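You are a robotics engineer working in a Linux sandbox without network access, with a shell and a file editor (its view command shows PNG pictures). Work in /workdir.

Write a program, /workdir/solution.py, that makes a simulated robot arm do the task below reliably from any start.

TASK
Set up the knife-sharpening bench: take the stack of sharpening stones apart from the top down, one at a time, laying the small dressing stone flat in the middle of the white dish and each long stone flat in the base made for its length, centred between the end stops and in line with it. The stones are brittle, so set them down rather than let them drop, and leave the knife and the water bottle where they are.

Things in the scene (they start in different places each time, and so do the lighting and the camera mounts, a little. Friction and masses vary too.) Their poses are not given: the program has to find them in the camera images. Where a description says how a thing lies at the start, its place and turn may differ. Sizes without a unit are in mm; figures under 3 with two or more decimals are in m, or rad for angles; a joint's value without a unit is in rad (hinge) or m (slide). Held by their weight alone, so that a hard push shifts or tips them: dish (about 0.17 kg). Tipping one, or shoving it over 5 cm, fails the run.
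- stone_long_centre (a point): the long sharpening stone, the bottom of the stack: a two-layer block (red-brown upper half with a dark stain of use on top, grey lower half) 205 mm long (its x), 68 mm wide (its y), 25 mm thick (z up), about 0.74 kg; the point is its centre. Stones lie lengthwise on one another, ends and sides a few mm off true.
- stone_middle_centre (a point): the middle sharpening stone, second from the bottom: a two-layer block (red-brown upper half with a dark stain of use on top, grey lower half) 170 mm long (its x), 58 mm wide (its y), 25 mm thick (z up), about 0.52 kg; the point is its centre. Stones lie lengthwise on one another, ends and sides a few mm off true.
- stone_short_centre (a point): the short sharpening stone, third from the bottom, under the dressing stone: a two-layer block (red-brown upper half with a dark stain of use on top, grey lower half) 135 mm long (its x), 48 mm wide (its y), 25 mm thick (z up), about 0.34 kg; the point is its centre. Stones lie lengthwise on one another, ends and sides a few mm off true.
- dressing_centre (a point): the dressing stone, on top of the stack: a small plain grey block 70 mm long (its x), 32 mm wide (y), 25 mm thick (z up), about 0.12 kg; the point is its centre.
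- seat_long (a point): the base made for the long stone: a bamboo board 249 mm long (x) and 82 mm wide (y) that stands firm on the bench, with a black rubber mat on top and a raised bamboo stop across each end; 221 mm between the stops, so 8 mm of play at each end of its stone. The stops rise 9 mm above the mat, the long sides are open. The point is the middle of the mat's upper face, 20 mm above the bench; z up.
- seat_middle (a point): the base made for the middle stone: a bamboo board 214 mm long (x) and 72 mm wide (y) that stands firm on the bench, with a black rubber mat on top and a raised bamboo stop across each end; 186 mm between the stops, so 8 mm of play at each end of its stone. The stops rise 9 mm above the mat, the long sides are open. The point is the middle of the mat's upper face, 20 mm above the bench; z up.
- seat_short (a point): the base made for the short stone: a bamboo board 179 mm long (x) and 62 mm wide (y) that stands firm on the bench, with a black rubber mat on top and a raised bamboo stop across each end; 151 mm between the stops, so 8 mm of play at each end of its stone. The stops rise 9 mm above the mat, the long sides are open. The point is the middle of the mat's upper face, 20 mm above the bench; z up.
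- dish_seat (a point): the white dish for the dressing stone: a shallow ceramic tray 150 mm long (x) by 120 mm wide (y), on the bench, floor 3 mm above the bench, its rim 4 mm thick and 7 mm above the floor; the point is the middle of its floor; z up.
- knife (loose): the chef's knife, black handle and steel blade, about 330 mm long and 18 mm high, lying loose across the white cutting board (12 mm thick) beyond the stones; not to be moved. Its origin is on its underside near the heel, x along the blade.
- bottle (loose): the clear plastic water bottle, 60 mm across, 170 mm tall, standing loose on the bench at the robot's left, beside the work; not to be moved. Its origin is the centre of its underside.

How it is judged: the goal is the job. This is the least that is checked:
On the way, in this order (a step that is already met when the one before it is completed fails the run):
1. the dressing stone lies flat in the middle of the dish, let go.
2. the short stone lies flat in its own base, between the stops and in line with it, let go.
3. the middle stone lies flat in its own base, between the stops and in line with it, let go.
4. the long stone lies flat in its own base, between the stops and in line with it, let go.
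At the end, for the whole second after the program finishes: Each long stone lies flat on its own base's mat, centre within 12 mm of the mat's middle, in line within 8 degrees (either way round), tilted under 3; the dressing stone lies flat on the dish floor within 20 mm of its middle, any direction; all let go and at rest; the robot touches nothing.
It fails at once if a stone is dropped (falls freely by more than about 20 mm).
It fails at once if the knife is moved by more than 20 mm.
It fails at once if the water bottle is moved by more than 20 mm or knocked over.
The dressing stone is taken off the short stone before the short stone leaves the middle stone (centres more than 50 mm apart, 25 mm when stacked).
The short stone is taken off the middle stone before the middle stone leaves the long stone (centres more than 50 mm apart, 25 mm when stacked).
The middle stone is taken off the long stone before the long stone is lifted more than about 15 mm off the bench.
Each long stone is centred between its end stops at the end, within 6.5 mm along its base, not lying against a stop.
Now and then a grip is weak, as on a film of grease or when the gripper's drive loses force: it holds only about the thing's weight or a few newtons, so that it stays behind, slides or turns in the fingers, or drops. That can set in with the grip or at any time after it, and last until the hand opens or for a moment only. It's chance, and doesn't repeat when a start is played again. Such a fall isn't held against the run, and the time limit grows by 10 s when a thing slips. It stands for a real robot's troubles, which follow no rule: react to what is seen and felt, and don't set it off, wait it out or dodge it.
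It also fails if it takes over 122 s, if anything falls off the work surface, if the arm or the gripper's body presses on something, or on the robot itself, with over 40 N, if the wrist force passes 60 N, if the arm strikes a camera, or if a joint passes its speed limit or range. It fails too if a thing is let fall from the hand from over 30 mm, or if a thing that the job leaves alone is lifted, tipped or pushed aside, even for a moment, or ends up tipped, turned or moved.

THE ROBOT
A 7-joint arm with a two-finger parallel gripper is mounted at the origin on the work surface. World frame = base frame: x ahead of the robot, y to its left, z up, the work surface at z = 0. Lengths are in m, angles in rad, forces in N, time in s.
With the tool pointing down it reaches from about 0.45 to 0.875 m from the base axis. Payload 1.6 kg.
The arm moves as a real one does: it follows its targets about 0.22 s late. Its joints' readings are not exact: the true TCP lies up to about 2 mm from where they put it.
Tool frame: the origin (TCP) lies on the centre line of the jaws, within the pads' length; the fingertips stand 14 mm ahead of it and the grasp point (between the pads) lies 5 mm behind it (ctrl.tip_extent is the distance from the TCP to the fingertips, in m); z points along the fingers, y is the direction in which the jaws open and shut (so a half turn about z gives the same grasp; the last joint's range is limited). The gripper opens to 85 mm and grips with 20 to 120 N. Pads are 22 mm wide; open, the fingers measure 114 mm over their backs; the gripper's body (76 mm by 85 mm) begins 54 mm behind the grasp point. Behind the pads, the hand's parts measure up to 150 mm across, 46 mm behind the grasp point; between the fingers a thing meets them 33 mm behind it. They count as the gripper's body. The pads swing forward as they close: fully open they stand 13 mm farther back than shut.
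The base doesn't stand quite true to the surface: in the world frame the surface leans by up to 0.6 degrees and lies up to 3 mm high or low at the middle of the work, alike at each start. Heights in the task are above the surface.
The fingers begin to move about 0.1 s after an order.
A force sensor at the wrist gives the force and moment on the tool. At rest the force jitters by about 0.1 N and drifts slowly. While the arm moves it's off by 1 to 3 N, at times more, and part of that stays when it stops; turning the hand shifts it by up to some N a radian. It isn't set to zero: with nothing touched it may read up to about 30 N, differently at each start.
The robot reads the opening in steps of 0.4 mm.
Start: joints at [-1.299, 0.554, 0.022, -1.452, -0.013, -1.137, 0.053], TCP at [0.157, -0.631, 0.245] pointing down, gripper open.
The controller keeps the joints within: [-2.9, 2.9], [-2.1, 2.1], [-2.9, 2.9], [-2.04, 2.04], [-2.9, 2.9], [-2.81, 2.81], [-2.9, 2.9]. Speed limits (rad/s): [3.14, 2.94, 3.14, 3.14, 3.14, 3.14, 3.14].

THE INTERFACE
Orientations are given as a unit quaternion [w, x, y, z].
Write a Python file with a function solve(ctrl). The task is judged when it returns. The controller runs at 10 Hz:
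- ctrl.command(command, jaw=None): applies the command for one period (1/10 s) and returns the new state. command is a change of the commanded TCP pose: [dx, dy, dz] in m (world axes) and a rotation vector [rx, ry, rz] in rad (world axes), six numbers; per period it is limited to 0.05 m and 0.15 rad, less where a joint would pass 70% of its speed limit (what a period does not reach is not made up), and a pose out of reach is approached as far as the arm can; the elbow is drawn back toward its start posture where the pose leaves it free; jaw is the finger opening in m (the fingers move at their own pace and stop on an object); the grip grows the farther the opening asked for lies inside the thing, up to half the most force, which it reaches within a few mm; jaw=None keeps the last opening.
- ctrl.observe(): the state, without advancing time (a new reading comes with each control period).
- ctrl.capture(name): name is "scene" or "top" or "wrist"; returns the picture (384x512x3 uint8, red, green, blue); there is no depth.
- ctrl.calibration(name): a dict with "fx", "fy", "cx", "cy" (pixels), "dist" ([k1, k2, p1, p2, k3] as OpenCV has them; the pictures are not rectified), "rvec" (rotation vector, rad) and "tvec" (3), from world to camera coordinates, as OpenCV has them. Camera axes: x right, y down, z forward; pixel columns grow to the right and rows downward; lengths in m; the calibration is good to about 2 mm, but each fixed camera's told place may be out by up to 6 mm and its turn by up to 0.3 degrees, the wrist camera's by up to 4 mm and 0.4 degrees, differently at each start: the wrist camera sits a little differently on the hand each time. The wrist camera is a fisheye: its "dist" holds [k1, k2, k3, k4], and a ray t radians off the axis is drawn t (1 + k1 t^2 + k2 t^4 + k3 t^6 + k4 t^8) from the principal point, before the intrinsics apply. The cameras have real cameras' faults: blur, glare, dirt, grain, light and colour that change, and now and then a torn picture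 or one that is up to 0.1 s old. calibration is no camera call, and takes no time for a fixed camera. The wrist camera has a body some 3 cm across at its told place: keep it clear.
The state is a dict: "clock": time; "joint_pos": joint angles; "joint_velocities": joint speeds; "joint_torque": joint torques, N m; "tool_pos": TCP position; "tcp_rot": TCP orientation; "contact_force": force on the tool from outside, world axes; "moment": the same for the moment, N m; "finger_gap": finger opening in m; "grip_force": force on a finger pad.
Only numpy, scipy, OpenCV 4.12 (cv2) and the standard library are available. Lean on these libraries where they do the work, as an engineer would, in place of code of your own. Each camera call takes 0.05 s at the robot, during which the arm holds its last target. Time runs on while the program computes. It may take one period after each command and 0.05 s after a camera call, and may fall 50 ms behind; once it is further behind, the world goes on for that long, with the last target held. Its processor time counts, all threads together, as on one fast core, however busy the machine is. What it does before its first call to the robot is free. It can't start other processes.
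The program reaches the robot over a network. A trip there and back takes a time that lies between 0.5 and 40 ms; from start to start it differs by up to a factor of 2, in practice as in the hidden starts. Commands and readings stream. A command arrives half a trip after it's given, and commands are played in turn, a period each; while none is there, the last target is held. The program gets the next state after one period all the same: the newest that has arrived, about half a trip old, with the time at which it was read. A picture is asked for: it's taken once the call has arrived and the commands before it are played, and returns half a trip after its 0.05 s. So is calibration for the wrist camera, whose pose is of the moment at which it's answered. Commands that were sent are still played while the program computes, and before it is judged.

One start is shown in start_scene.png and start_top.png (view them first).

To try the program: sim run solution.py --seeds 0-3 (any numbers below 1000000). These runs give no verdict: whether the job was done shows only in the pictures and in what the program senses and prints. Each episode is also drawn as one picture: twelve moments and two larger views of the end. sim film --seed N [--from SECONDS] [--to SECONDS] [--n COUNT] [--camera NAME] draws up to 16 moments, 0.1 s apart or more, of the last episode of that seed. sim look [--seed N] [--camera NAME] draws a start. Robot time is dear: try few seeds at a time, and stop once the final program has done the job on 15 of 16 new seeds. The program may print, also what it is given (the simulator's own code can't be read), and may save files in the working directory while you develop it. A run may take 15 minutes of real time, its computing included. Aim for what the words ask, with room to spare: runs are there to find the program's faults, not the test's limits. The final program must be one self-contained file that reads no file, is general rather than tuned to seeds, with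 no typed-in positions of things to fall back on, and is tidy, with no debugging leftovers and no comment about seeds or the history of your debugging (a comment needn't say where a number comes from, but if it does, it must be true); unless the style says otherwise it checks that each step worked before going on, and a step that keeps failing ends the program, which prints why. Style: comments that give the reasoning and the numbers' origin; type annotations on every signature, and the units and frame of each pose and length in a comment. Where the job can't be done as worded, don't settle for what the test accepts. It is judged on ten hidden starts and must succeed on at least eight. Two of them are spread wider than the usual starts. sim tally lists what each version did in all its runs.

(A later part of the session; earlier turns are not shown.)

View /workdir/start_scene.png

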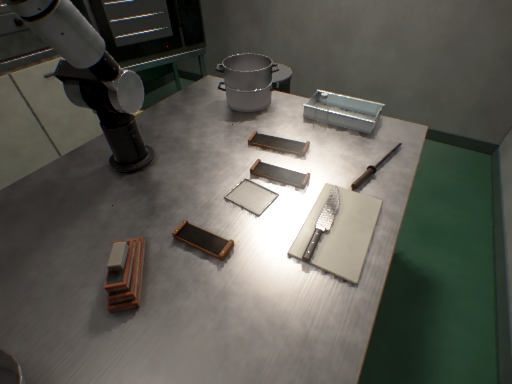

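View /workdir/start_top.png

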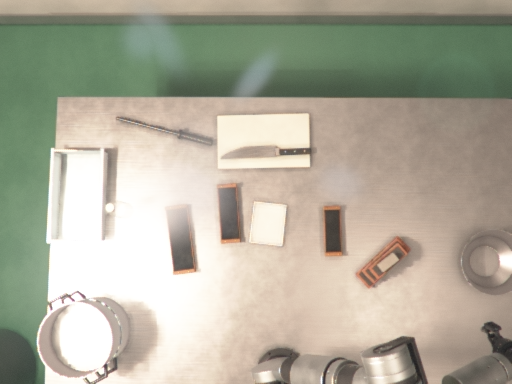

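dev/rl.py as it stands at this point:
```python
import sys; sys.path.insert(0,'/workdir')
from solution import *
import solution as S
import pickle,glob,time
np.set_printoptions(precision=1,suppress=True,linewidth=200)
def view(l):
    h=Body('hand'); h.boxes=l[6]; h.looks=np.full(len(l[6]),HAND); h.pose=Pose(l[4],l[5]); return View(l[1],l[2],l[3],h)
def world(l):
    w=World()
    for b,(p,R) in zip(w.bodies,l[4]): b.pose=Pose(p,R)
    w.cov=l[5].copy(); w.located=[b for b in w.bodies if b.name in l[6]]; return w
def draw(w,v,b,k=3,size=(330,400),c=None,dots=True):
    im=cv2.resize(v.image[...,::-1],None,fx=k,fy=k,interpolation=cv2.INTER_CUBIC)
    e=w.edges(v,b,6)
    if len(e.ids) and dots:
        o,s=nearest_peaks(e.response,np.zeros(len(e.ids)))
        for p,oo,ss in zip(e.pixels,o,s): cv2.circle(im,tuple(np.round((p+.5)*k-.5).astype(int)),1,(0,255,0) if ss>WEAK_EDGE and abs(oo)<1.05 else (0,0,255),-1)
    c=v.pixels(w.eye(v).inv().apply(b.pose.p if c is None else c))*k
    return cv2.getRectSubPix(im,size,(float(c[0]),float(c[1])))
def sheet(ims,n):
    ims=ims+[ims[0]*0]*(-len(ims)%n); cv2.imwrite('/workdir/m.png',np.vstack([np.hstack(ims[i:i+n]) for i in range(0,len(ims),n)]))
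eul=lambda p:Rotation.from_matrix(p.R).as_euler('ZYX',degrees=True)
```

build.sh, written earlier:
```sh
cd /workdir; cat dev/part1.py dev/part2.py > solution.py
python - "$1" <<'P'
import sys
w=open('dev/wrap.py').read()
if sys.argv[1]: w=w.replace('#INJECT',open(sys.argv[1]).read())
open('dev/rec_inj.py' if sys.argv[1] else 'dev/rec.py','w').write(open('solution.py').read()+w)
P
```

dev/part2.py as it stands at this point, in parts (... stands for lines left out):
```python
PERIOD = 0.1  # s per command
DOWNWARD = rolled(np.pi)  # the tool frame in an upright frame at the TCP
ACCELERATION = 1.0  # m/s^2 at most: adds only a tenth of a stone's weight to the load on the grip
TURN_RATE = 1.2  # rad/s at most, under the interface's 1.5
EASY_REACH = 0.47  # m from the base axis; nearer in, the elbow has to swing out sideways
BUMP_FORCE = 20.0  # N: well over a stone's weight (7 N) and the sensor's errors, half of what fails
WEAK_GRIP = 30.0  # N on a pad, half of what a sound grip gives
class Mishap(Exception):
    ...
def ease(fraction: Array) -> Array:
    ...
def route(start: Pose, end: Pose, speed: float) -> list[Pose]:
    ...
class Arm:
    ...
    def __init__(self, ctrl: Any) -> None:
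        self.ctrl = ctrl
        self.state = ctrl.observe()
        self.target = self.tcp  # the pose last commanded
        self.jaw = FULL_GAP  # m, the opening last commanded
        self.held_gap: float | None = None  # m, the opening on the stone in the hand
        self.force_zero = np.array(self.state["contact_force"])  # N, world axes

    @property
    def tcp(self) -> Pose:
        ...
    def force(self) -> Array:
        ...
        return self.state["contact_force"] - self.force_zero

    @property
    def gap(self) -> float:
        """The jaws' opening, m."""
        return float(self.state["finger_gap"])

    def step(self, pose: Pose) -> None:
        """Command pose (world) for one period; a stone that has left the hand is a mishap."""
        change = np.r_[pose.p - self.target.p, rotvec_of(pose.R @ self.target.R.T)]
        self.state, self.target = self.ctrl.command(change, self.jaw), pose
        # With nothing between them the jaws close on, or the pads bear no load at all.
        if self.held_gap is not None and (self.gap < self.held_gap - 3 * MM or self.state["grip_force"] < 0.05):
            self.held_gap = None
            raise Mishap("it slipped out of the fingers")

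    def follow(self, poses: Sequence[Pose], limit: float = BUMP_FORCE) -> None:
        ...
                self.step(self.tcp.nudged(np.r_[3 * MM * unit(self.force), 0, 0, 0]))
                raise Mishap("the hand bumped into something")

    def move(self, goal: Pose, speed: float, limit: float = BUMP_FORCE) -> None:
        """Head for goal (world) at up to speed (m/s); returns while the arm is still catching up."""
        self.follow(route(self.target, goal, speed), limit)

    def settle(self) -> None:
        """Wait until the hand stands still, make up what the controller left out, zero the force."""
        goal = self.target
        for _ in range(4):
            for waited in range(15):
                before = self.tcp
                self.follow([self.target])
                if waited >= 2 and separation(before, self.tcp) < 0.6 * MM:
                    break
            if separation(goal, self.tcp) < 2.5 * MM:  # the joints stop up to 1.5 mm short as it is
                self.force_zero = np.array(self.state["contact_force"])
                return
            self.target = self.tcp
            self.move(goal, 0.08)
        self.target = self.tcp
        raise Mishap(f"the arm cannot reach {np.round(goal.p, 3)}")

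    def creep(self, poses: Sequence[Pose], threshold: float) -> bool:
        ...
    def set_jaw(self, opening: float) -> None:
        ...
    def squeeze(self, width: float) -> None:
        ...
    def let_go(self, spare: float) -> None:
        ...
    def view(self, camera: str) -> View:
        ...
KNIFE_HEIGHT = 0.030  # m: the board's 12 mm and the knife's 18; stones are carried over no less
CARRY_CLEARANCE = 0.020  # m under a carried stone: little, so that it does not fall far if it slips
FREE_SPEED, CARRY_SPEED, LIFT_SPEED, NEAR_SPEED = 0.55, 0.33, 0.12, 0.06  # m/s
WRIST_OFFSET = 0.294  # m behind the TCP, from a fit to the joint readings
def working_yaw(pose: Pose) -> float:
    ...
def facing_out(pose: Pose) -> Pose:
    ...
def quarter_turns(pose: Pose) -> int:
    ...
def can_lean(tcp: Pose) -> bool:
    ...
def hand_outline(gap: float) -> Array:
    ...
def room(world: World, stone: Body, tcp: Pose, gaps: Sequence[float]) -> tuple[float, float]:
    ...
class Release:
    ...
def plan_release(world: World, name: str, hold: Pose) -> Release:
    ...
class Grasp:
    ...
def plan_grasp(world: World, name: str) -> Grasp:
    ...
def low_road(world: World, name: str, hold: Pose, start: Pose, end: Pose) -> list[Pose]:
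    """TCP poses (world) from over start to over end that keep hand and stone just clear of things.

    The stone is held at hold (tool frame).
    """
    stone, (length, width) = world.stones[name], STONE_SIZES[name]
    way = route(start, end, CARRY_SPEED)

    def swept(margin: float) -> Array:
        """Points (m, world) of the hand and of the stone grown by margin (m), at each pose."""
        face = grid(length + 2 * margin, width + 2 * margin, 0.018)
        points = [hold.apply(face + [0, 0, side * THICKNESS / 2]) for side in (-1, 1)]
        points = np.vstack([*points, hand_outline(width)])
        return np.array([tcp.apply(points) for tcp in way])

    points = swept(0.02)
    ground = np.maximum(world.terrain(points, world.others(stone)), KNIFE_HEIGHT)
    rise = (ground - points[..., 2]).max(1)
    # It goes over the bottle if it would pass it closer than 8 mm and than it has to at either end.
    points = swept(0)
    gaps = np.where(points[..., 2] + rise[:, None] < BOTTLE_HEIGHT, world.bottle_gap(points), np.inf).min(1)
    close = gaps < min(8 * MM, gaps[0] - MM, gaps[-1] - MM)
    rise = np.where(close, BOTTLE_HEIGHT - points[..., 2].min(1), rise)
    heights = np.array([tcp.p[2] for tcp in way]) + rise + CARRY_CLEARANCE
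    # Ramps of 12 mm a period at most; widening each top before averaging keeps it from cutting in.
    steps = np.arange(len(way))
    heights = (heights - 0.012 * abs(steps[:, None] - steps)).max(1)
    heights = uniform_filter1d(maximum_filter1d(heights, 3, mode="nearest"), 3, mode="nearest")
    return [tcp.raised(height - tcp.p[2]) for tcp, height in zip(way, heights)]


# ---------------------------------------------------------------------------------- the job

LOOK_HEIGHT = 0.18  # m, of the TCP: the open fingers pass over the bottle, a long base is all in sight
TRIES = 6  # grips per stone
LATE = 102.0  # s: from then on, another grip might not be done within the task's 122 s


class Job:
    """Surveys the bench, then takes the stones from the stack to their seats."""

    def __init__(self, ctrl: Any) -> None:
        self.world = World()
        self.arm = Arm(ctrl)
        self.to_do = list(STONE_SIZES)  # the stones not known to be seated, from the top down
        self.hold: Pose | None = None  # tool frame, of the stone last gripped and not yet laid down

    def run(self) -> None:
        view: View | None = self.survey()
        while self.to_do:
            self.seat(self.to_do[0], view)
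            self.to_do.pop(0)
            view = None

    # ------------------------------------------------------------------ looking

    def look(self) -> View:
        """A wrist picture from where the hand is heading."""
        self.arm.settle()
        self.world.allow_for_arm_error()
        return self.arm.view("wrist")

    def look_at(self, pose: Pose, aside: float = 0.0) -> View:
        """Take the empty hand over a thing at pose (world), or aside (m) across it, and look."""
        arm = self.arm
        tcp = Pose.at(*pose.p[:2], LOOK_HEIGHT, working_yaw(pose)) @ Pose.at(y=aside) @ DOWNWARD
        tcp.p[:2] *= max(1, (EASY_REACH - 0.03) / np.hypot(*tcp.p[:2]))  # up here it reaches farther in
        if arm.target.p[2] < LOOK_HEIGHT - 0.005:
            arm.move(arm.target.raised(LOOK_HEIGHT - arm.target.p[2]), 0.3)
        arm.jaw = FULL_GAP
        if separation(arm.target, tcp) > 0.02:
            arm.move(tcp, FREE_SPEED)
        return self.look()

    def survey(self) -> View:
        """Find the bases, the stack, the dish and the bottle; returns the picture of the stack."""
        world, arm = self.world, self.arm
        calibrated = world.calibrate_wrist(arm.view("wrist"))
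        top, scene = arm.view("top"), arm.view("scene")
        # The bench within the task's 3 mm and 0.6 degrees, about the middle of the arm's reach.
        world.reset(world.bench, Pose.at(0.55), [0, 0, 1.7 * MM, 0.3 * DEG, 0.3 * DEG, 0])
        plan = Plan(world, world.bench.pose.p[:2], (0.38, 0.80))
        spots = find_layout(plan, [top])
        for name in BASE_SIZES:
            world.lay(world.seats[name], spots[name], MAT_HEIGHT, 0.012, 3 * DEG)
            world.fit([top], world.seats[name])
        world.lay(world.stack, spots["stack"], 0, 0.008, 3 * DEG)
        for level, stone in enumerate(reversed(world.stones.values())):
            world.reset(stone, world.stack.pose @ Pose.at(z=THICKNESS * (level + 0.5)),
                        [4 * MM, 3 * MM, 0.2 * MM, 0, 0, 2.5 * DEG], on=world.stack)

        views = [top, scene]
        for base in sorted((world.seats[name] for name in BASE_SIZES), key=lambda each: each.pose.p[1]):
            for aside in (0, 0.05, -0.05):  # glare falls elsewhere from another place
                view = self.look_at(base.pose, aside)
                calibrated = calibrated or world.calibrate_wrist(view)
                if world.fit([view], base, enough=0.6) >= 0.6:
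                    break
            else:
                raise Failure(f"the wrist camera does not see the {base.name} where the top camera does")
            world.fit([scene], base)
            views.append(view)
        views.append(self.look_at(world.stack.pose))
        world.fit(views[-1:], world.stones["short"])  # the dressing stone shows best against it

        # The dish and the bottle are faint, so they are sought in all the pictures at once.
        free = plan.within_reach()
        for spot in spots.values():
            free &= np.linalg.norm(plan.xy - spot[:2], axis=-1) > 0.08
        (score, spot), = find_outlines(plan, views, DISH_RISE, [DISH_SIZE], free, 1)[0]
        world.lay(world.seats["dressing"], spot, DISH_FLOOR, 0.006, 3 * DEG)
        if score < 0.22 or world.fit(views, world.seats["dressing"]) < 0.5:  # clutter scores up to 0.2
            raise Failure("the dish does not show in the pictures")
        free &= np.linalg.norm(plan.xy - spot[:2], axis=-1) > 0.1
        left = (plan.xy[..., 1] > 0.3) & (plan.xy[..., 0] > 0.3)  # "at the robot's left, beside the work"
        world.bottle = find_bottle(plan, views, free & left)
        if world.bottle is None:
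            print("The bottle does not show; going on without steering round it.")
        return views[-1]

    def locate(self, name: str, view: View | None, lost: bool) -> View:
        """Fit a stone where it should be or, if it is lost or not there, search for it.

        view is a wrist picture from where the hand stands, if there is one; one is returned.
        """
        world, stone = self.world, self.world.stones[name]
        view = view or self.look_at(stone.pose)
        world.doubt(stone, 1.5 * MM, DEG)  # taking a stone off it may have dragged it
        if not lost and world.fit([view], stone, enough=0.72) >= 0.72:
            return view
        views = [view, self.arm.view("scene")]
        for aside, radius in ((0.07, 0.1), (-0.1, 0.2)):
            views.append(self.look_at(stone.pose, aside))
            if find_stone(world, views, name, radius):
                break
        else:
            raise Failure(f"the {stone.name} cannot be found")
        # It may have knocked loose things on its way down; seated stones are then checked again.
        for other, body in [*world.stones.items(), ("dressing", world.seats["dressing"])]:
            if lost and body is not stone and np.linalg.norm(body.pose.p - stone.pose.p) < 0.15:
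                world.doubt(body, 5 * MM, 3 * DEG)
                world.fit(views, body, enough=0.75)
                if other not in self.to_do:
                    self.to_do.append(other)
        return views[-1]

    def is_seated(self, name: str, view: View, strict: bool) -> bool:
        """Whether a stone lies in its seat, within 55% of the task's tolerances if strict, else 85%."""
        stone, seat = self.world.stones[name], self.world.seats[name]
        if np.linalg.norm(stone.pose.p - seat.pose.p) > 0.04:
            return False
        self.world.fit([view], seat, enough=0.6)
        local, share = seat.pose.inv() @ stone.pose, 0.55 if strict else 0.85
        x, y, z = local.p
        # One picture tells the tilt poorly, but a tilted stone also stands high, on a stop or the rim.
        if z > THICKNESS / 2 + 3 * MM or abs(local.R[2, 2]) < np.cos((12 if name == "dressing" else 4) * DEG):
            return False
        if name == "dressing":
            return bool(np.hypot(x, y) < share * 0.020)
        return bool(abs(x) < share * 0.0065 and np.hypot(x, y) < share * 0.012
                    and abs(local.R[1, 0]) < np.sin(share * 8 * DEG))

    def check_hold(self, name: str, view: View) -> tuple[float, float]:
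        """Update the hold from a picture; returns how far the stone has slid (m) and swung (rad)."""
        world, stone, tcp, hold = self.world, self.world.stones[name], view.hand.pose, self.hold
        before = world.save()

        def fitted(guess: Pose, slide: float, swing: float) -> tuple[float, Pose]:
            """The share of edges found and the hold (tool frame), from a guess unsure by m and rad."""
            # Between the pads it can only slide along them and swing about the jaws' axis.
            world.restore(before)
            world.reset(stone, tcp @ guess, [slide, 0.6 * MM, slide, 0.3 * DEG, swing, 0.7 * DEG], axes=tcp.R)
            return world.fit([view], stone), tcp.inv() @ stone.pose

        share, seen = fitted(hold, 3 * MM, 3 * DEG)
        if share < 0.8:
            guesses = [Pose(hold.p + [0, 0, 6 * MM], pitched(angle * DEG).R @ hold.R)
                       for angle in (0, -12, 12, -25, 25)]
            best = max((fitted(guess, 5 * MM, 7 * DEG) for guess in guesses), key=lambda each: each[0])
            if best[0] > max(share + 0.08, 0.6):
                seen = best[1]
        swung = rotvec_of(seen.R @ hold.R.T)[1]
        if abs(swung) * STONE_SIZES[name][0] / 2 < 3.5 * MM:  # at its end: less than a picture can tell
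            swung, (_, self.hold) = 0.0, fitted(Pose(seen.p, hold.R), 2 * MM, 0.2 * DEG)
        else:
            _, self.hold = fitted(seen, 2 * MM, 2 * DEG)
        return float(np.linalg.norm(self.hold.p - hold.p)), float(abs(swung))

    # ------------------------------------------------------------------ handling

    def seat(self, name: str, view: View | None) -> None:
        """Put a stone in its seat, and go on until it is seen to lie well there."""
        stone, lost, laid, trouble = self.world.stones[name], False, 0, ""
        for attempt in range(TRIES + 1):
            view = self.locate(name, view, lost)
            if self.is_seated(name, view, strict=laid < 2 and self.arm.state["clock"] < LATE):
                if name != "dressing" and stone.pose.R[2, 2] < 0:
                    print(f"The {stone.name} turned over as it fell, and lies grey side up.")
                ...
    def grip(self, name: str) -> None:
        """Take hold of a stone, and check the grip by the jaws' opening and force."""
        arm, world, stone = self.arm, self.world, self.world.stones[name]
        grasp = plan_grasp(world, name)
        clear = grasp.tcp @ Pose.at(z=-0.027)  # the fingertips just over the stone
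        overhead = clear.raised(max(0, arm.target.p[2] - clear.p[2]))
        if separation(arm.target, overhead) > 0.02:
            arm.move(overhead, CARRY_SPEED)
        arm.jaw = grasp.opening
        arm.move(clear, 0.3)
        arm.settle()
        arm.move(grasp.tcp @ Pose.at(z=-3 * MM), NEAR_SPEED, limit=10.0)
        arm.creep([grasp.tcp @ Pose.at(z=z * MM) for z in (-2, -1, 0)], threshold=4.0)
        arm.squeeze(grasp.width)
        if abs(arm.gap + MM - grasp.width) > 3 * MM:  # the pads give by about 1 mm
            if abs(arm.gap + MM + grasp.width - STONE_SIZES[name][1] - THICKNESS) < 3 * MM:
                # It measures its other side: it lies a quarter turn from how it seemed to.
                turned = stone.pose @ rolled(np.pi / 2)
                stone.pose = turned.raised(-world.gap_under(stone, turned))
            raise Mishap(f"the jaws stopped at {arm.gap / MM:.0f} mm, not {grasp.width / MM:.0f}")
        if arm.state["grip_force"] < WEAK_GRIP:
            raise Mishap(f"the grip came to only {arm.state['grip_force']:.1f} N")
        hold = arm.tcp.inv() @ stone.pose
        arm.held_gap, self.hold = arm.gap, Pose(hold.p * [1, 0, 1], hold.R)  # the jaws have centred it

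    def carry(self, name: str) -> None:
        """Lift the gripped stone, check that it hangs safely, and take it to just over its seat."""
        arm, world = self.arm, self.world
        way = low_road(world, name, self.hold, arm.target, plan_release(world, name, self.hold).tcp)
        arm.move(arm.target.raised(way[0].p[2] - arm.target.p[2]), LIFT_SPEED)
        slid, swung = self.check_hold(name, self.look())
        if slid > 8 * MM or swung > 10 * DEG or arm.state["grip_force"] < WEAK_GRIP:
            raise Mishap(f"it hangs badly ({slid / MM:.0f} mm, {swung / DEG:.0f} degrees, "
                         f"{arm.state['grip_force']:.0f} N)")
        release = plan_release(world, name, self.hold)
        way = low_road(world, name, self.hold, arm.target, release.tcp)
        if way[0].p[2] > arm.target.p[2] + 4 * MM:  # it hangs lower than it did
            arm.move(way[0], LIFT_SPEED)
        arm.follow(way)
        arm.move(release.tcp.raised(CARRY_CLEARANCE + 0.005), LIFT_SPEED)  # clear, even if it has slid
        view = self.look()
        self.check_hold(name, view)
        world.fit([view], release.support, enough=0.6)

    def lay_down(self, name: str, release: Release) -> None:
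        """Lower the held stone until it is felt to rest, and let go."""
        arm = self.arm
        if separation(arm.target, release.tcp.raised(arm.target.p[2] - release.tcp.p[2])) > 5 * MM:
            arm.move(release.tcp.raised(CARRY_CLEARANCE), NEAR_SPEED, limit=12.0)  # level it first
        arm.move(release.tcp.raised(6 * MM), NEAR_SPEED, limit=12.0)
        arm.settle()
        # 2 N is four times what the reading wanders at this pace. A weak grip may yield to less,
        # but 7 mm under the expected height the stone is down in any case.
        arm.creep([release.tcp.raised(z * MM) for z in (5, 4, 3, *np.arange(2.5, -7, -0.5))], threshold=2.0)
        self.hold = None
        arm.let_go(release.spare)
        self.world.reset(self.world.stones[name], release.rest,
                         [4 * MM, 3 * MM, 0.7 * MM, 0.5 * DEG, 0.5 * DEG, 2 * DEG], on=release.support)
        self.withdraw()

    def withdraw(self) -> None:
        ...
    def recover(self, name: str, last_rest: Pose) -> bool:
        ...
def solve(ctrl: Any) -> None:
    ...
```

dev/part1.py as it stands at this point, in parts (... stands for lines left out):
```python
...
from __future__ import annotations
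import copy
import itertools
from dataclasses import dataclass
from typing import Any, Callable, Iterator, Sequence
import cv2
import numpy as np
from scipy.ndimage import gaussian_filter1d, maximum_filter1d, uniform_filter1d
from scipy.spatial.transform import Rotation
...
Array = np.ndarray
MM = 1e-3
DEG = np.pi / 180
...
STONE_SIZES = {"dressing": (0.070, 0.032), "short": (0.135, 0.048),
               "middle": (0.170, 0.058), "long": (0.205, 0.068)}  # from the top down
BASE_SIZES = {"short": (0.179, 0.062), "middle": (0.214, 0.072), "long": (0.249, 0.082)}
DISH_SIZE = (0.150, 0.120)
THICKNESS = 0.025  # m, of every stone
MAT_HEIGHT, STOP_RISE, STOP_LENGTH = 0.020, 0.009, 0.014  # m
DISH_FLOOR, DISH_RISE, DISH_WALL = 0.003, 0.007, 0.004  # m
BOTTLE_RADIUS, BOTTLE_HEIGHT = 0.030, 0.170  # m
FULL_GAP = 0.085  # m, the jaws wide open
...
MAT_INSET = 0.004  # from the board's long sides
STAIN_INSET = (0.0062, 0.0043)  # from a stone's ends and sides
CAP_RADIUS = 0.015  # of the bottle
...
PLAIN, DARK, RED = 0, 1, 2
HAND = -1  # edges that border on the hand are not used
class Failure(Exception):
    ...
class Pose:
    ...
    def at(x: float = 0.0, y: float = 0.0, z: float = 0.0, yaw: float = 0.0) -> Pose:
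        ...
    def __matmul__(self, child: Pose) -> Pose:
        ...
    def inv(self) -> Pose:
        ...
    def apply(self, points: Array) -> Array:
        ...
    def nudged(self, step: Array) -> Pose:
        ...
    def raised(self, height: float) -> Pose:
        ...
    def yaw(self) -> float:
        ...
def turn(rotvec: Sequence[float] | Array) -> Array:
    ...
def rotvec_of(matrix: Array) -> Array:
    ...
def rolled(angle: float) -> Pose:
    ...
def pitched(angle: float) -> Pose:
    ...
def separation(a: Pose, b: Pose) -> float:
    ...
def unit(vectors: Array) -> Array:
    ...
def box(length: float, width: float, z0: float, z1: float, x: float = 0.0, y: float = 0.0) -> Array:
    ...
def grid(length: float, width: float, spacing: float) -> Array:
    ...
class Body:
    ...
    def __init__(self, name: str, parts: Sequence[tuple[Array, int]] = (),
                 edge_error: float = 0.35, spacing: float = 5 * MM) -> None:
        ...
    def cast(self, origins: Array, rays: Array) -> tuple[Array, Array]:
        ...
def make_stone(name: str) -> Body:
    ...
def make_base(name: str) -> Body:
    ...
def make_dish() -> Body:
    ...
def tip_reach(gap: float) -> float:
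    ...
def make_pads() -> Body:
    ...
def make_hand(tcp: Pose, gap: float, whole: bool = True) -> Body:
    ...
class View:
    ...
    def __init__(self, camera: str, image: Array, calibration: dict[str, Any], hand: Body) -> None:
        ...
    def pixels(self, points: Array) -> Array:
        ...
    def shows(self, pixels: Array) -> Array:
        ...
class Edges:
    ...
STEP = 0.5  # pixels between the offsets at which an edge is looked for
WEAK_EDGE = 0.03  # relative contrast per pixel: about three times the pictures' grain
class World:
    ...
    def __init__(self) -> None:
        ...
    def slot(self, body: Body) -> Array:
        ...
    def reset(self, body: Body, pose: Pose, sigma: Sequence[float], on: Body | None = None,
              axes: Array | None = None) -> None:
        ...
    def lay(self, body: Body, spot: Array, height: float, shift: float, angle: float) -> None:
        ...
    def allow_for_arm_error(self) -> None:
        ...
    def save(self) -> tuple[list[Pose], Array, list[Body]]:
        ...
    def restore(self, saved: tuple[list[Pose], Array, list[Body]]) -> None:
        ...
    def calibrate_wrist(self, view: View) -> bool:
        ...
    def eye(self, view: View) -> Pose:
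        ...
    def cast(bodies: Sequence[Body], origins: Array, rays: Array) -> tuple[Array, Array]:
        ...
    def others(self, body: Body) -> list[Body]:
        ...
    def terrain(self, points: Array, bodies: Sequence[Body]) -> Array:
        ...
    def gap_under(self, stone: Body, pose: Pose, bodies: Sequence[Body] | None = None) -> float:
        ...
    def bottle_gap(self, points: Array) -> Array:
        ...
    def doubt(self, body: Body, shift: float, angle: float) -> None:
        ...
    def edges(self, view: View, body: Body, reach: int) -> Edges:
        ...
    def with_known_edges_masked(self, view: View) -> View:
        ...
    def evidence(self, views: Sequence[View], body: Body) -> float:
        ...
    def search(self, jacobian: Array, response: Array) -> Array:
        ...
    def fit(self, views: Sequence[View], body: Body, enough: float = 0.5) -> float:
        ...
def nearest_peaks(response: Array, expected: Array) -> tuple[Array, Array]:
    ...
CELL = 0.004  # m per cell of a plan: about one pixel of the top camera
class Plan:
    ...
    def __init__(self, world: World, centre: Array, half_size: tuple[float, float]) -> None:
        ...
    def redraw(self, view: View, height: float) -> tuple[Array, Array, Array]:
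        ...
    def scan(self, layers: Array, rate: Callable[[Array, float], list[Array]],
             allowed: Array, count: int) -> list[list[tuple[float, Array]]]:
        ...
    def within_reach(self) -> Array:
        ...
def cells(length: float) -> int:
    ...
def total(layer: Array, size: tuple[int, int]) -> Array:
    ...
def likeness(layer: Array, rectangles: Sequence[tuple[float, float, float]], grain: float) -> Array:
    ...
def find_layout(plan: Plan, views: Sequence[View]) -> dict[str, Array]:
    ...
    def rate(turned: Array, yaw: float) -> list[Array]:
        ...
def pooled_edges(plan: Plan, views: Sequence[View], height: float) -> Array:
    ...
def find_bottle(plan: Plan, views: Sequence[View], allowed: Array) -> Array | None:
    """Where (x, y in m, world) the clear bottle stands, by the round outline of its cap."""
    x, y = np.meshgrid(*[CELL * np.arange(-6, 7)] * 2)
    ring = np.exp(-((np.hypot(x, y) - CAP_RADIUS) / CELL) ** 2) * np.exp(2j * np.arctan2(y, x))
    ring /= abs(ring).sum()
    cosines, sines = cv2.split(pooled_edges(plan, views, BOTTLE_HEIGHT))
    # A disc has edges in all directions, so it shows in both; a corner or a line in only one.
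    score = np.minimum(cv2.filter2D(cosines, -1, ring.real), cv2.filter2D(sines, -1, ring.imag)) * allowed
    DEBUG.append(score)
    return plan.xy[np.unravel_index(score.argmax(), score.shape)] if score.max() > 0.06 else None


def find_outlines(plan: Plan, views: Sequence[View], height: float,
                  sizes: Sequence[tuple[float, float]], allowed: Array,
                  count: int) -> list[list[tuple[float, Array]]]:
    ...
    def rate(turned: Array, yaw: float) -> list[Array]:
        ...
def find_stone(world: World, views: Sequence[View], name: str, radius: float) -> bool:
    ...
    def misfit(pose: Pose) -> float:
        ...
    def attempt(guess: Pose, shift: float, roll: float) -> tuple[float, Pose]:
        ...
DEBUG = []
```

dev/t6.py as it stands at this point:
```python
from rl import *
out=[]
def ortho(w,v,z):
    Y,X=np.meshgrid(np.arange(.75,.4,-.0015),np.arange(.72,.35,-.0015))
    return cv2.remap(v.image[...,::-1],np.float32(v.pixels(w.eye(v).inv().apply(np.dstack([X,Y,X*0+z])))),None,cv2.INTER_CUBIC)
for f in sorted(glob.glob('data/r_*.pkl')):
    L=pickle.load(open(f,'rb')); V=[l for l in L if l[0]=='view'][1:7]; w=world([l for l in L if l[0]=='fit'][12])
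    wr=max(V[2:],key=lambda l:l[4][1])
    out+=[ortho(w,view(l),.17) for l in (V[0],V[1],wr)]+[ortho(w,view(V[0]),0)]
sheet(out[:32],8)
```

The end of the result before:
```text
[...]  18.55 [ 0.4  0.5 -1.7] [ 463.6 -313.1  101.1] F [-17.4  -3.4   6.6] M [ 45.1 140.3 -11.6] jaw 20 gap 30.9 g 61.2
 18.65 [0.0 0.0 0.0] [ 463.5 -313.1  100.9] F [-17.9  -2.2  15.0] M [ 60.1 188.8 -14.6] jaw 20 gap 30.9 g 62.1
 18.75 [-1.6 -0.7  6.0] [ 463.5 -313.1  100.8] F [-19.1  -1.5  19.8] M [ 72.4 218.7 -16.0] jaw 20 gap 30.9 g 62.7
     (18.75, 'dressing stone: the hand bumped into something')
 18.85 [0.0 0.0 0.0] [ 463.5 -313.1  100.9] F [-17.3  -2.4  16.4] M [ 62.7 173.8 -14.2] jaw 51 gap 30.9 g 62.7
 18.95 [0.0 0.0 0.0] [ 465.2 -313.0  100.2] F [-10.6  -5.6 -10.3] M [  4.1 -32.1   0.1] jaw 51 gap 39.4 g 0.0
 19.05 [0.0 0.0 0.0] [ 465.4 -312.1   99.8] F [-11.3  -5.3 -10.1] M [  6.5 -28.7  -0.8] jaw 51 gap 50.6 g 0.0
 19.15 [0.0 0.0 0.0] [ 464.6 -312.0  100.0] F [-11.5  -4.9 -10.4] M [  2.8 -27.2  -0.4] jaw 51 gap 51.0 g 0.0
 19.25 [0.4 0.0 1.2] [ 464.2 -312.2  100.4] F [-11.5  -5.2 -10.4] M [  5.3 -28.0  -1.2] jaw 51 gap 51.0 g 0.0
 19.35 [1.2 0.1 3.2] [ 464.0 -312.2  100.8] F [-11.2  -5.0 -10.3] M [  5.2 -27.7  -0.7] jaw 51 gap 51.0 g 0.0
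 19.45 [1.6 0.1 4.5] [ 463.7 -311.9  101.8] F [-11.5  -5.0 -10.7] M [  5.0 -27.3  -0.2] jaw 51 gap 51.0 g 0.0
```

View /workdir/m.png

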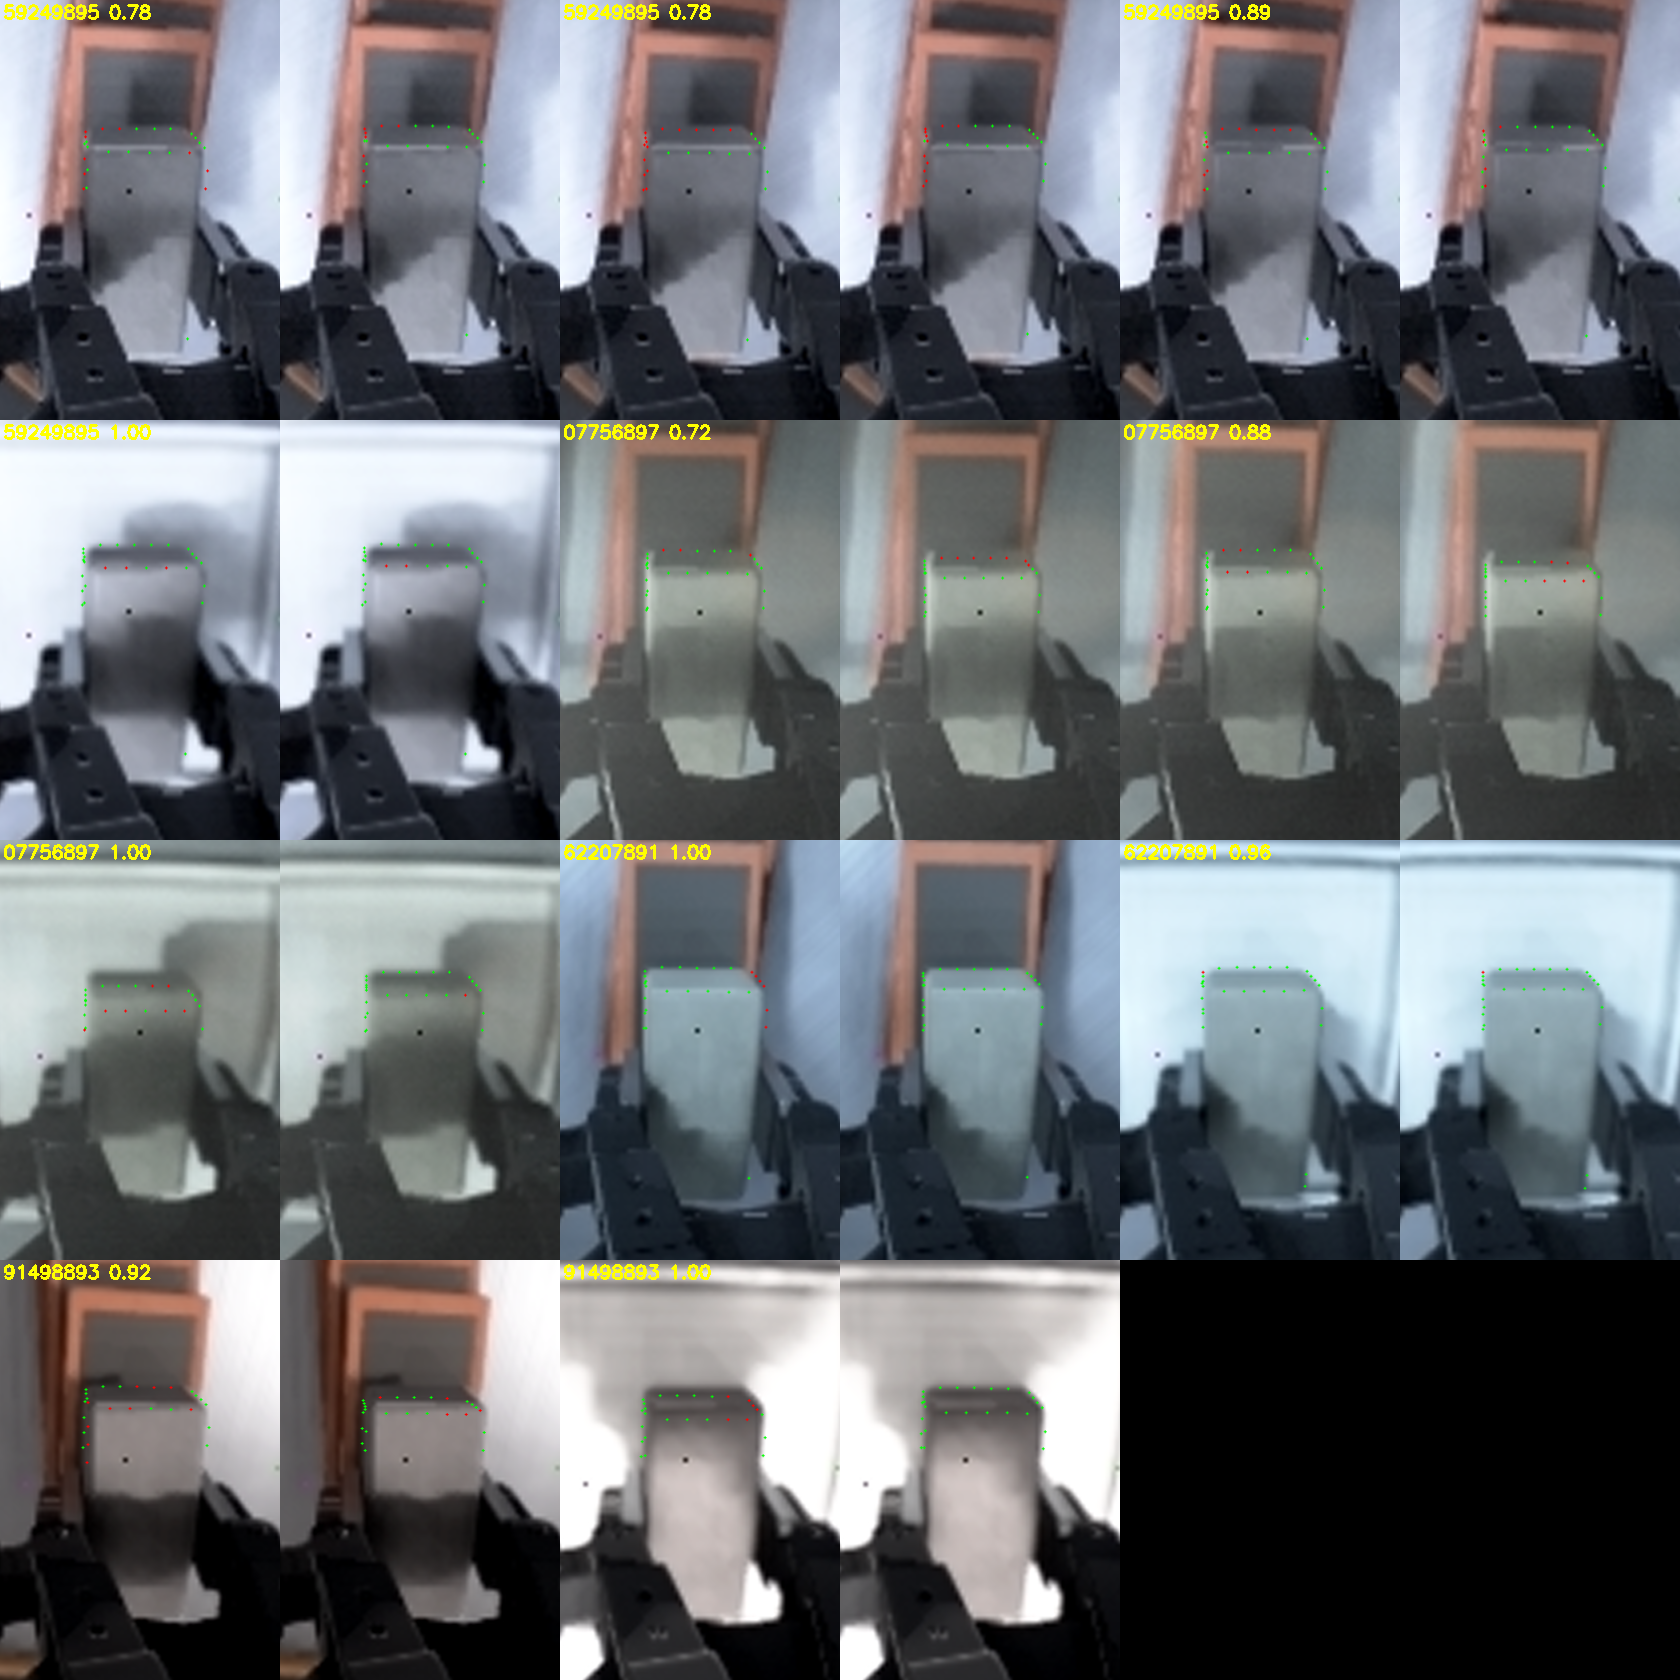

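```bash
cd /workdir; export OMP_NUM_THREADS=1; python - <<'E'
s=open('dev/part2.py').read()
def rep(a,b):
    global s
    assert s.count(a)==1,(s.count(a),a); s=s.replace(a,b)
a=s.index("    def check_hold("); b=s.index("    # ------------------------------------------------------------------ handling")
s=s[:a]+'''    def check_hold(self, name: str, view: View) -> tuple[float, float]:
        """Update the hold from a picture; returns how far the stone has slid (m) and swung (rad)."""
        world, stone, tcp, hold = self.world, self.world.stones[name], view.hand.pose, self.hold
        if name == "dressing":  # plain grey and shaded by the hand, it shows too few edges to tell
            stone.pose = tcp @ hold
            return 0.0, 0.0
        before = world.save()

        def fitted(guess: Pose, slide: float, swing: float) -> tuple[float, float, Pose]:
            """Evidence, share of edges found and hold (tool frame), from a guess unsure by m and rad."""
            # Between the pads it can only slide along them and swing about the jaws' axis.
            world.restore(before)
            world.reset(stone, tcp @ guess, [slide, 0.6 * MM, slide, 0.3 * DEG, swing, 0.7 * DEG], axes=tcp.R)
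            share = world.fit([view], stone)
            return world.evidence([view], stone), share, tcp.inv() @ stone.pose

        evidence, share, seen = fitted(hold, 3 * MM, 3 * DEG)
        if share < 0.85 or self.arm.grip_wavered:
            guesses = [Pose(hold.p + [0, 0, 6 * MM], pitched(angle * DEG).R @ hold.R)
                       for angle in (0, -12, 12, -25, 25)]
            best = max((fitted(guess, 5 * MM, 7 * DEG) for guess in guesses), key=lambda each: each[0])
            if best[0] > evidence + 0.05 and best[1] > 0.7:
                seen = best[2]
        swung = rotvec_of(seen.R @ hold.R.T)[1]
        if abs(swung) * STONE_SIZES[name][0] / 2 < 3.5 * MM:  # at its end: less than a picture can tell
            swung, self.hold = 0.0, fitted(Pose(seen.p, hold.R), 2 * MM, 0.2 * DEG)[2]
        else:
            self.hold = fitted(seen, 2 * MM, 2 * DEG)[2]
        return float(np.linalg.norm(self.hold.p - hold.p)), float(abs(swung))

'''+s[b:]
rep('''        self.force_zero = np.array(self.state["contact_force"])  # N, world axes
''','''        self.grip_forces: list[float] = []  # N, read since that stone was gripped
        self.force_zero = np.array(self.state["contact_force"])  # N, world axes
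''')
rep('''    def step(self, pose: Pose)''','''    @property
    def grip_wavered(self) -> bool:
        """Whether the held stone may have moved: a sound grip's force keeps within 3 N."""
        return bool(np.ptp(self.grip_forces) > 3.0)

    def step(self, pose: Pose)''')
rep('''        # With nothing between them the jaws close on, or the pads bear no load at all.
        if self.held_gap is not None and (self.gap < self.held_gap - 3 * MM or self.state["grip_force"] < 0.05):
''','''        if self.held_gap is None:
            return
        self.grip_forces.append(self.state["grip_force"])
        # With nothing between them the jaws close on, or the pads bear no load at all.
        if self.gap < self.held_gap - 3 * MM or max(self.grip_forces[-2:]) < 0.05:
''')
rep('''        arm.held_gap, self.hold = arm.gap, Pose(hold.p * [1, 0, 1], hold.R)  # the jaws have centred it
''','''        self.hold = Pose(hold.p * [1, 0, 1], hold.R)  # the jaws have centred it
        arm.held_gap, arm.grip_forces = arm.gap, [arm.state["grip_force"]]
''')
rep('''    def settle(self) -> None:
        """Wait until the hand stands still, make up what the controller left out, zero the force."""''',
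'''    def settle(self, limit: float = BUMP_FORCE) -> None:
        """Wait until the hand stands still, make up what the controller left out, zero the force.

        A force over limit (N) meanwhile is a mishap.
        """''')
rep("self.follow([self.target])","self.follow([self.target], limit)")
rep('''            self.target = self.tcp
            self.move(goal, 0.08)
        self.target = self.tcp
''','''            self.target = self.tcp
            if self.force[2] > 4.0:  # N; it is held up, and insisting would only press harder
                raise Mishap("the hand bumped into something")
            self.move(goal, 0.08, limit)
        self.target = self.tcp
''')
rep('''        arm.move(release.tcp.raised(6 * MM), NEAR_SPEED, limit=12.0)
        arm.settle()
        # 2 N is four times what the reading wanders at this pace. A weak grip may yield to less,
        # but 7 mm under the expected height the stone is down in any case.
        arm.creep([release.tcp.raised(z * MM) for z in (5, 4, 3, *np.arange(2.5, -7, -0.5))], threshold=2.0)
''','''        # Heights in mm over the expected touch, from higher up if the stone may hang lower than known.
        start = 20 if name == "dressing" or arm.grip_wavered else 6
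        heights = np.r_[np.arange(start - 1, 2.5, -1), np.arange(2.5, -9, -0.5)]
        arm.move(release.tcp.raised(start * MM), NEAR_SPEED, limit=10.0)
        arm.settle(limit=10.0)
        # 2 N is four times what the reading wanders at this pace. A weak grip may yield to less,
        # but by the last height the stone is down in any case.
        arm.creep([release.tcp.raised(height * MM) for height in heights], threshold=2.0)
''')
rep("arm.move(release.tcp.raised(CARRY_CLEARANCE), NEAR_SPEED, limit=12.0)  # level it first","arm.move(release.tcp.raised(CARRY_CLEARANCE), NEAR_SPEED, limit=10.0)  # line it up first")
open('dev/part2.py','w').write(s)
s=open('dev/part1.py').read()
rep("score.max() > 0.06","score.max() > 0.1")
open('dev/part1.py','w').write(s)
E
sh dev/build.sh; cat > dev/t8.py <<'E'
from rl import *
import types
rng=np.random.default_rng(1); E0=[];E1=[]
for f in sorted(glob.glob('data/r_*.pkl')):
    if '08040769' in f: continue
    L=pickle.load(open(f,'rb')); seen=set()
    for l in L:
        if l[0]!='fit' or 'dress' in l[2] or 'stone' not in l[2] or l[1][0] in seen or len(l[1])>1: continue
        v=view(L[l[1][0]]); w=world(l); b=[b for b in w.bodies if b.name==l[2]][0]
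        if np.linalg.norm(v.hand.pose.p-b.pose.p)>.03: continue
        seen.add(l[1][0]); h=v.hand.pose.inv()@b.pose
        def run(h0):
            j=Job.__new__(Job); j.world=world(l); j.hold=h0; j.arm=types.SimpleNamespace(grip_wavered=True)
            j.check_hold(l[2].split()[0],v); return np.r_[(j.hold.p-h.p)[[0,2]]*1e3,rotvec_of(j.hold.R@h.R.T)[1]/DEG]
        E0.append(run(h))
        d=np.array([rng.uniform(-3,3),0,-rng.uniform(0,15)])*MM; a=rng.uniform(-30,30)
        E1.append(run(Pose(h.p+d,pitched(a*DEG).R@h.R)))
        if abs(E0[-1]).max()>3 or abs(E1[-1]).max()>3: print(f,l[2],E0[-1],E1[-1],d*1e3,round(a))
print(len(E0),np.mean(E0,0),np.std(E0,0),np.mean(E1,0),np.std(E1,0))
E
python dev/t8.py
```

```text
data/r_07756897.pkl middle stone [-0.7 -2.5 -0. ] [-0.8 -3.1 -0.6] [ 2.   0.  -6.1] 3
data/r_19411960.pkl short stone [1.5 3.6 0.1] [1.3 4.7 2.8] [-1.3  0.  -7.3] 29
54 [ 0.1 -0.4  0. ] [0.5 0.9 0.1] [ 0.1 -0.5  0.3] [0.5 1.2 1. ]
```

```bash
cd /workdir; python - <<'E'
s=open('dev/part2.py').read()
def rep(a,b):
    global s
    assert s.count(a)==1,(s.count(a),a); s=s.replace(a,b)
rep('''        arm.move(release.tcp.raised(CARRY_CLEARANCE + 0.005), LIFT_SPEED)  # clear, even if it has slid
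''','')
rep("arm.move(release.tcp.raised(CARRY_CLEARANCE), NEAR_SPEED, limit=10.0)  # line it up first","arm.move(release.tcp.raised(CARRY_CLEARANCE), LIFT_SPEED, limit=10.0)  # line it up first")
rep("arm.move(release.tcp.raised(start * MM), NEAR_SPEED, limit=10.0)","arm.move(release.tcp.raised(start * MM), LIFT_SPEED, limit=10.0)")
rep("take it to just over its seat","take it over its seat")
open('dev/part2.py','w').write(s)
E
cat > dev/inj_drop.py <<'E'
_rng=np.random.default_rng(); TODROP=set(_rng.choice(list(STONE_SIZES),2,replace=False)); CUR=[None]
_follow=Arm.follow
def follow(self,poses,limit=BUMP_FORCE):
    if CUR[0] in TODROP and self.held_gap is not None and len(poses)>7 and np.linalg.norm(poses[0].p[:2]-poses[-1].p[:2])>.08:
        TODROP.discard(CUR[0]); k=int(len(poses)*_rng.uniform(.2,.85)); _follow(self,poses[:k],limit)
        self.jaw=self.gap+.004; print('INJECT drop',k,len(poses))
        _follow(self,poses[k:],limit); return
    _follow(self,poses,limit)
Arm.follow=follow
_carry=Job.carry
def carry(self,name): CUR[0]=name; _carry(self,name)
Job.carry=carry
E
sh dev/build.sh dev/inj_drop.py; sim run dev/rec_inj.py --seeds 9-12 2>&1 | cut -c1-250
```

```text
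seed 9: ran (94.92 s, 5.71 s of it while the program computed)
  peaks (forces smoothed over 0.04 s; joint_speed as a share of its limit): {'wrist_N': 22.72, 'joint_speed': 0.38}
  printed:
    [ 11.1] bottle [478. 532.] 0.24/0.09 rmin 0.481
    [ 25.1] dressing seated True [ 2.2 -0.2 12.4] [ 0.1 -0.  -0. ] touch [(True, -15.1)]
    [ 39.6] short seated True [ 0.7 -1.  12.3] [ 0.2 -0.2  0. ] touch [(True, -0.1)]
    [ 47.9] INJECT drop 8 11
    [ 48.2] middle stone: it slipped out of the fingers
    [ 52.4] search middle True 1.29 s [512.2  90.7  22.8] [15.3 -1.2 21.5]
    [ 52.4] middle grasp x -0 depth 17.0 open 20 w 58 [15.3 -1.3 21.5] 0.01
    [ 67.2] middle seated True [ 1.4 -1.2 12.1] [-0.3 -0.   0.1] touch [(True, -14.8)]
    [ 75.5] INJECT drop 8 12
    [ 75.8] long stone: it slipped out of the fingers
    [ 80.0] search long True 1.53 s [ 510.6 -163.2   24.6] [  1.1  -1.8 -17.7]
    [ 80.0] long grasp x -0 depth 20.5 open 17 w 68 [  1.1  -1.8 -17.7] 0.0
    [ 93.2] long seated True [-0.8 -0.7 12.5] [-0.2  0.  -0. ] touch [(True, -0.7)]
    lowfits lonb:0.79 lonb:0.80 mids:0.80 mids:0.44 mids:0.79 mids:0.51 mids:0.75 mids:0.74 mids:0.38 mids:0.75 lons:0.49 lons:0.80 log 19328285
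seed 10: ran (99.44 s, 5.92 s of it while the program computed)
  peaks (forces smoothed over 0.04 s; joint_speed as a share of its limit): {'wrist_N': 23.11, 'joint_speed': 0.36}
  printed:
    [ 11.7] bottle [490. 540.] 0.30/0.07 rmin 0.484
    [ 25.4] dressing seated True [ 0.2  0.2 12.4] [ 1.2  0.  -0. ] touch [(True, -14.9)]
    [ 32.7] short hold [-0.4 -0.   3.6] [-1.5  0.3  2. ] 3.2 g 62.0
    [ 35.7] short hold [-1.5  0.3  2. ] [0.  0.3 5.4] 4.3 g 62.0
    [ 40.5] short seated True [ 0.  -0.1 12.4] [-0.1 -0.1  0. ] touch [(True, -1.4)]
    [ 49.3] INJECT drop 9 19
    [ 49.6] middle stone: it slipped out of the fingers
    [ 54.1] search middle True 1.26 s [ 504.  -177.5   30. ] [-44.7   9.5   4.1]
    [ 54.1] middle grasp x 0 depth 20.5 open 20 w 58 [-44.7   9.6   4.1] 0.0
    [ 67.0] middle seated True [-0.4 -0.1 12.5] [ 0.  -0.2 -0. ] touch [(True, -0.1)]
    [ 77.1] INJECT drop 21 27
    [ 77.4] long stone: it slipped out of the fingers
    [ 81.3] search long True 1.52 s [505.9 227.9  30.1] [-3.5  7.6  1.8]
    [ 81.3] long grasp x 0 depth 17.0 open 17 w 68 [-3.5  7.6  1.8] 0.01
    [ 95.8] long seated True [-0.6  0.3 12.7] [ 0.3 -0.4  0.1] touch [(True, -14.4)]
    [ 97.8] dressing seated True [ 0.9  1.5 12.1] [ 1.   0.  -0.1] touch [(True, -14.4)]
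    lowfits midb:0.73 mids:0.59 mids:0.65 lons:0.75 lons:0.61 lons:0.64 lons:0.57 lons:0.59 lons:0.59 disd:0.78 log 80978287
seed 11: ran (59.93 s, 7.41 s of it while the program computed)
  peaks (forces smoothed over 0.04 s; joint_speed as a share of its limit): {'wrist_N': 24.74, 'joint_speed': 0.32}
  printed:
    [ 10.6] bottle [566. 544.] 0.25/0.07 rmin 0.466
    [ 23.9] dressing seated True [ 1.7  1.3 12.4] [ 2.2 -0.   0. ] touch [(True, -15.2)]
    [ 27.7] search short True 1.05 s [433.8 169.6  65.5] [15.   0.1 -6.4]
    [ 27.7] short grasp x 0 depth 20.5 open 20 w 48 [15.   0.1 -6.4] 0.0
    [ 33.7] short hold [-0. -0.  4.] [0.2 0.7 6.5] 0.0 g 61.1
    [ 34.7] INJECT drop 7 10
    [ 35.0] short stone: it slipped out of the fingers
    [ 38.9] search short True 2.49 s [419.7 226.6  26.8] [12.   0.5 89. ]
    [ 38.9] short grasp x -0 depth -7.5 open 7 w 25 [12.   0.5 -1.1] 0.14
    [ 47.1] short hold [-0.  -0.  34.2] [-0.  -1.4 33.7] 3.2 g 58.9
    [ 48.8] short hold [-0.  -1.4 33.7] [ 4.7 -1.5 30.9] 3.5 g 59.1
    [ 56.5] search short True 2.47 s [409.1 239.7  24.1] [ 8.3  0.6 33.7]
    [ 56.5] Stopped: there is no room for the hand to take the short stone and lay it flat.
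    lowfits lonb:0.79 shos:0.75 disd:0.71 shos:0.54 shos:0.79 shob:0.74 shos:0.37 log 73576291
seed 12: ran (98.97 s, 6.42 s of it while the program computed)
  peaks (forces smoothed over 0.04 s; joint_speed as a share of its limit): {'wrist_N': 23.84, 'joint_speed': 0.35}
  printed:
    [ 11.6] bottle [530. 556.] 0.16/0.09 rmin 0.507
    [ 24.9] dressing seated True [ 1.4 -1.1 12.5] [ 1.1  0.  -0.1] touch [(True, -14.4)]
    [ 28.8] search short True 1.12 s [535.9 -58.8  63.9] [26.6 -0.1 -0.5]
    [ 35.8] INJECT drop 7 13
    [ 36.1] short stone: it slipped out of the fingers
    [ 40.2] search short True 1.3 s [524.5  79.5  14.7] [-2.9  0.1 -0.7]
    [ 53.3] short seated True [-0.   1.4 12.5] [ 0.2 -0.2  0. ] touch [(True, -0.8)]
    [ 67.7] middle seated True [-0.2 -1.  12.6] [ 0.1  0.4 -0. ] touch [(True, -13.2)]
    [ 76.3] INJECT drop 11 21
    [ 76.6] long stone: it slipped out of the fingers
    [ 81.0] search long True 1.73 s [486.1 157.4  59.6] [ 4.2 -0.1 -0.5]
    [ 95.4] long seated True [-0.1  0.2 12.6] [ 0.2  0.3 -0. ] touch [(True, -13.3)]
    [ 97.3] short seated True [-0.7 -1.6 12.3] [ 2.4 -0.  -0.1] touch [(True, -13.3)]
    lowfits shos:0.59 shos:0.51 mids:0.43 mids:0.49 mids:0.79 lons:0.60 lons:0.61 lons:0.58 lons:0.78 log 32674295
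seed 9 drawn, picture: /workdir/pics/film_33_9.png
seed 10 drawn, picture: /workdir/pics/film_33_10.png
seed 11 drawn, picture: /workdir/pics/film_33_11.png
seed 12 drawn, picture: /workdir/pics/film_33_12.png
4 run
```

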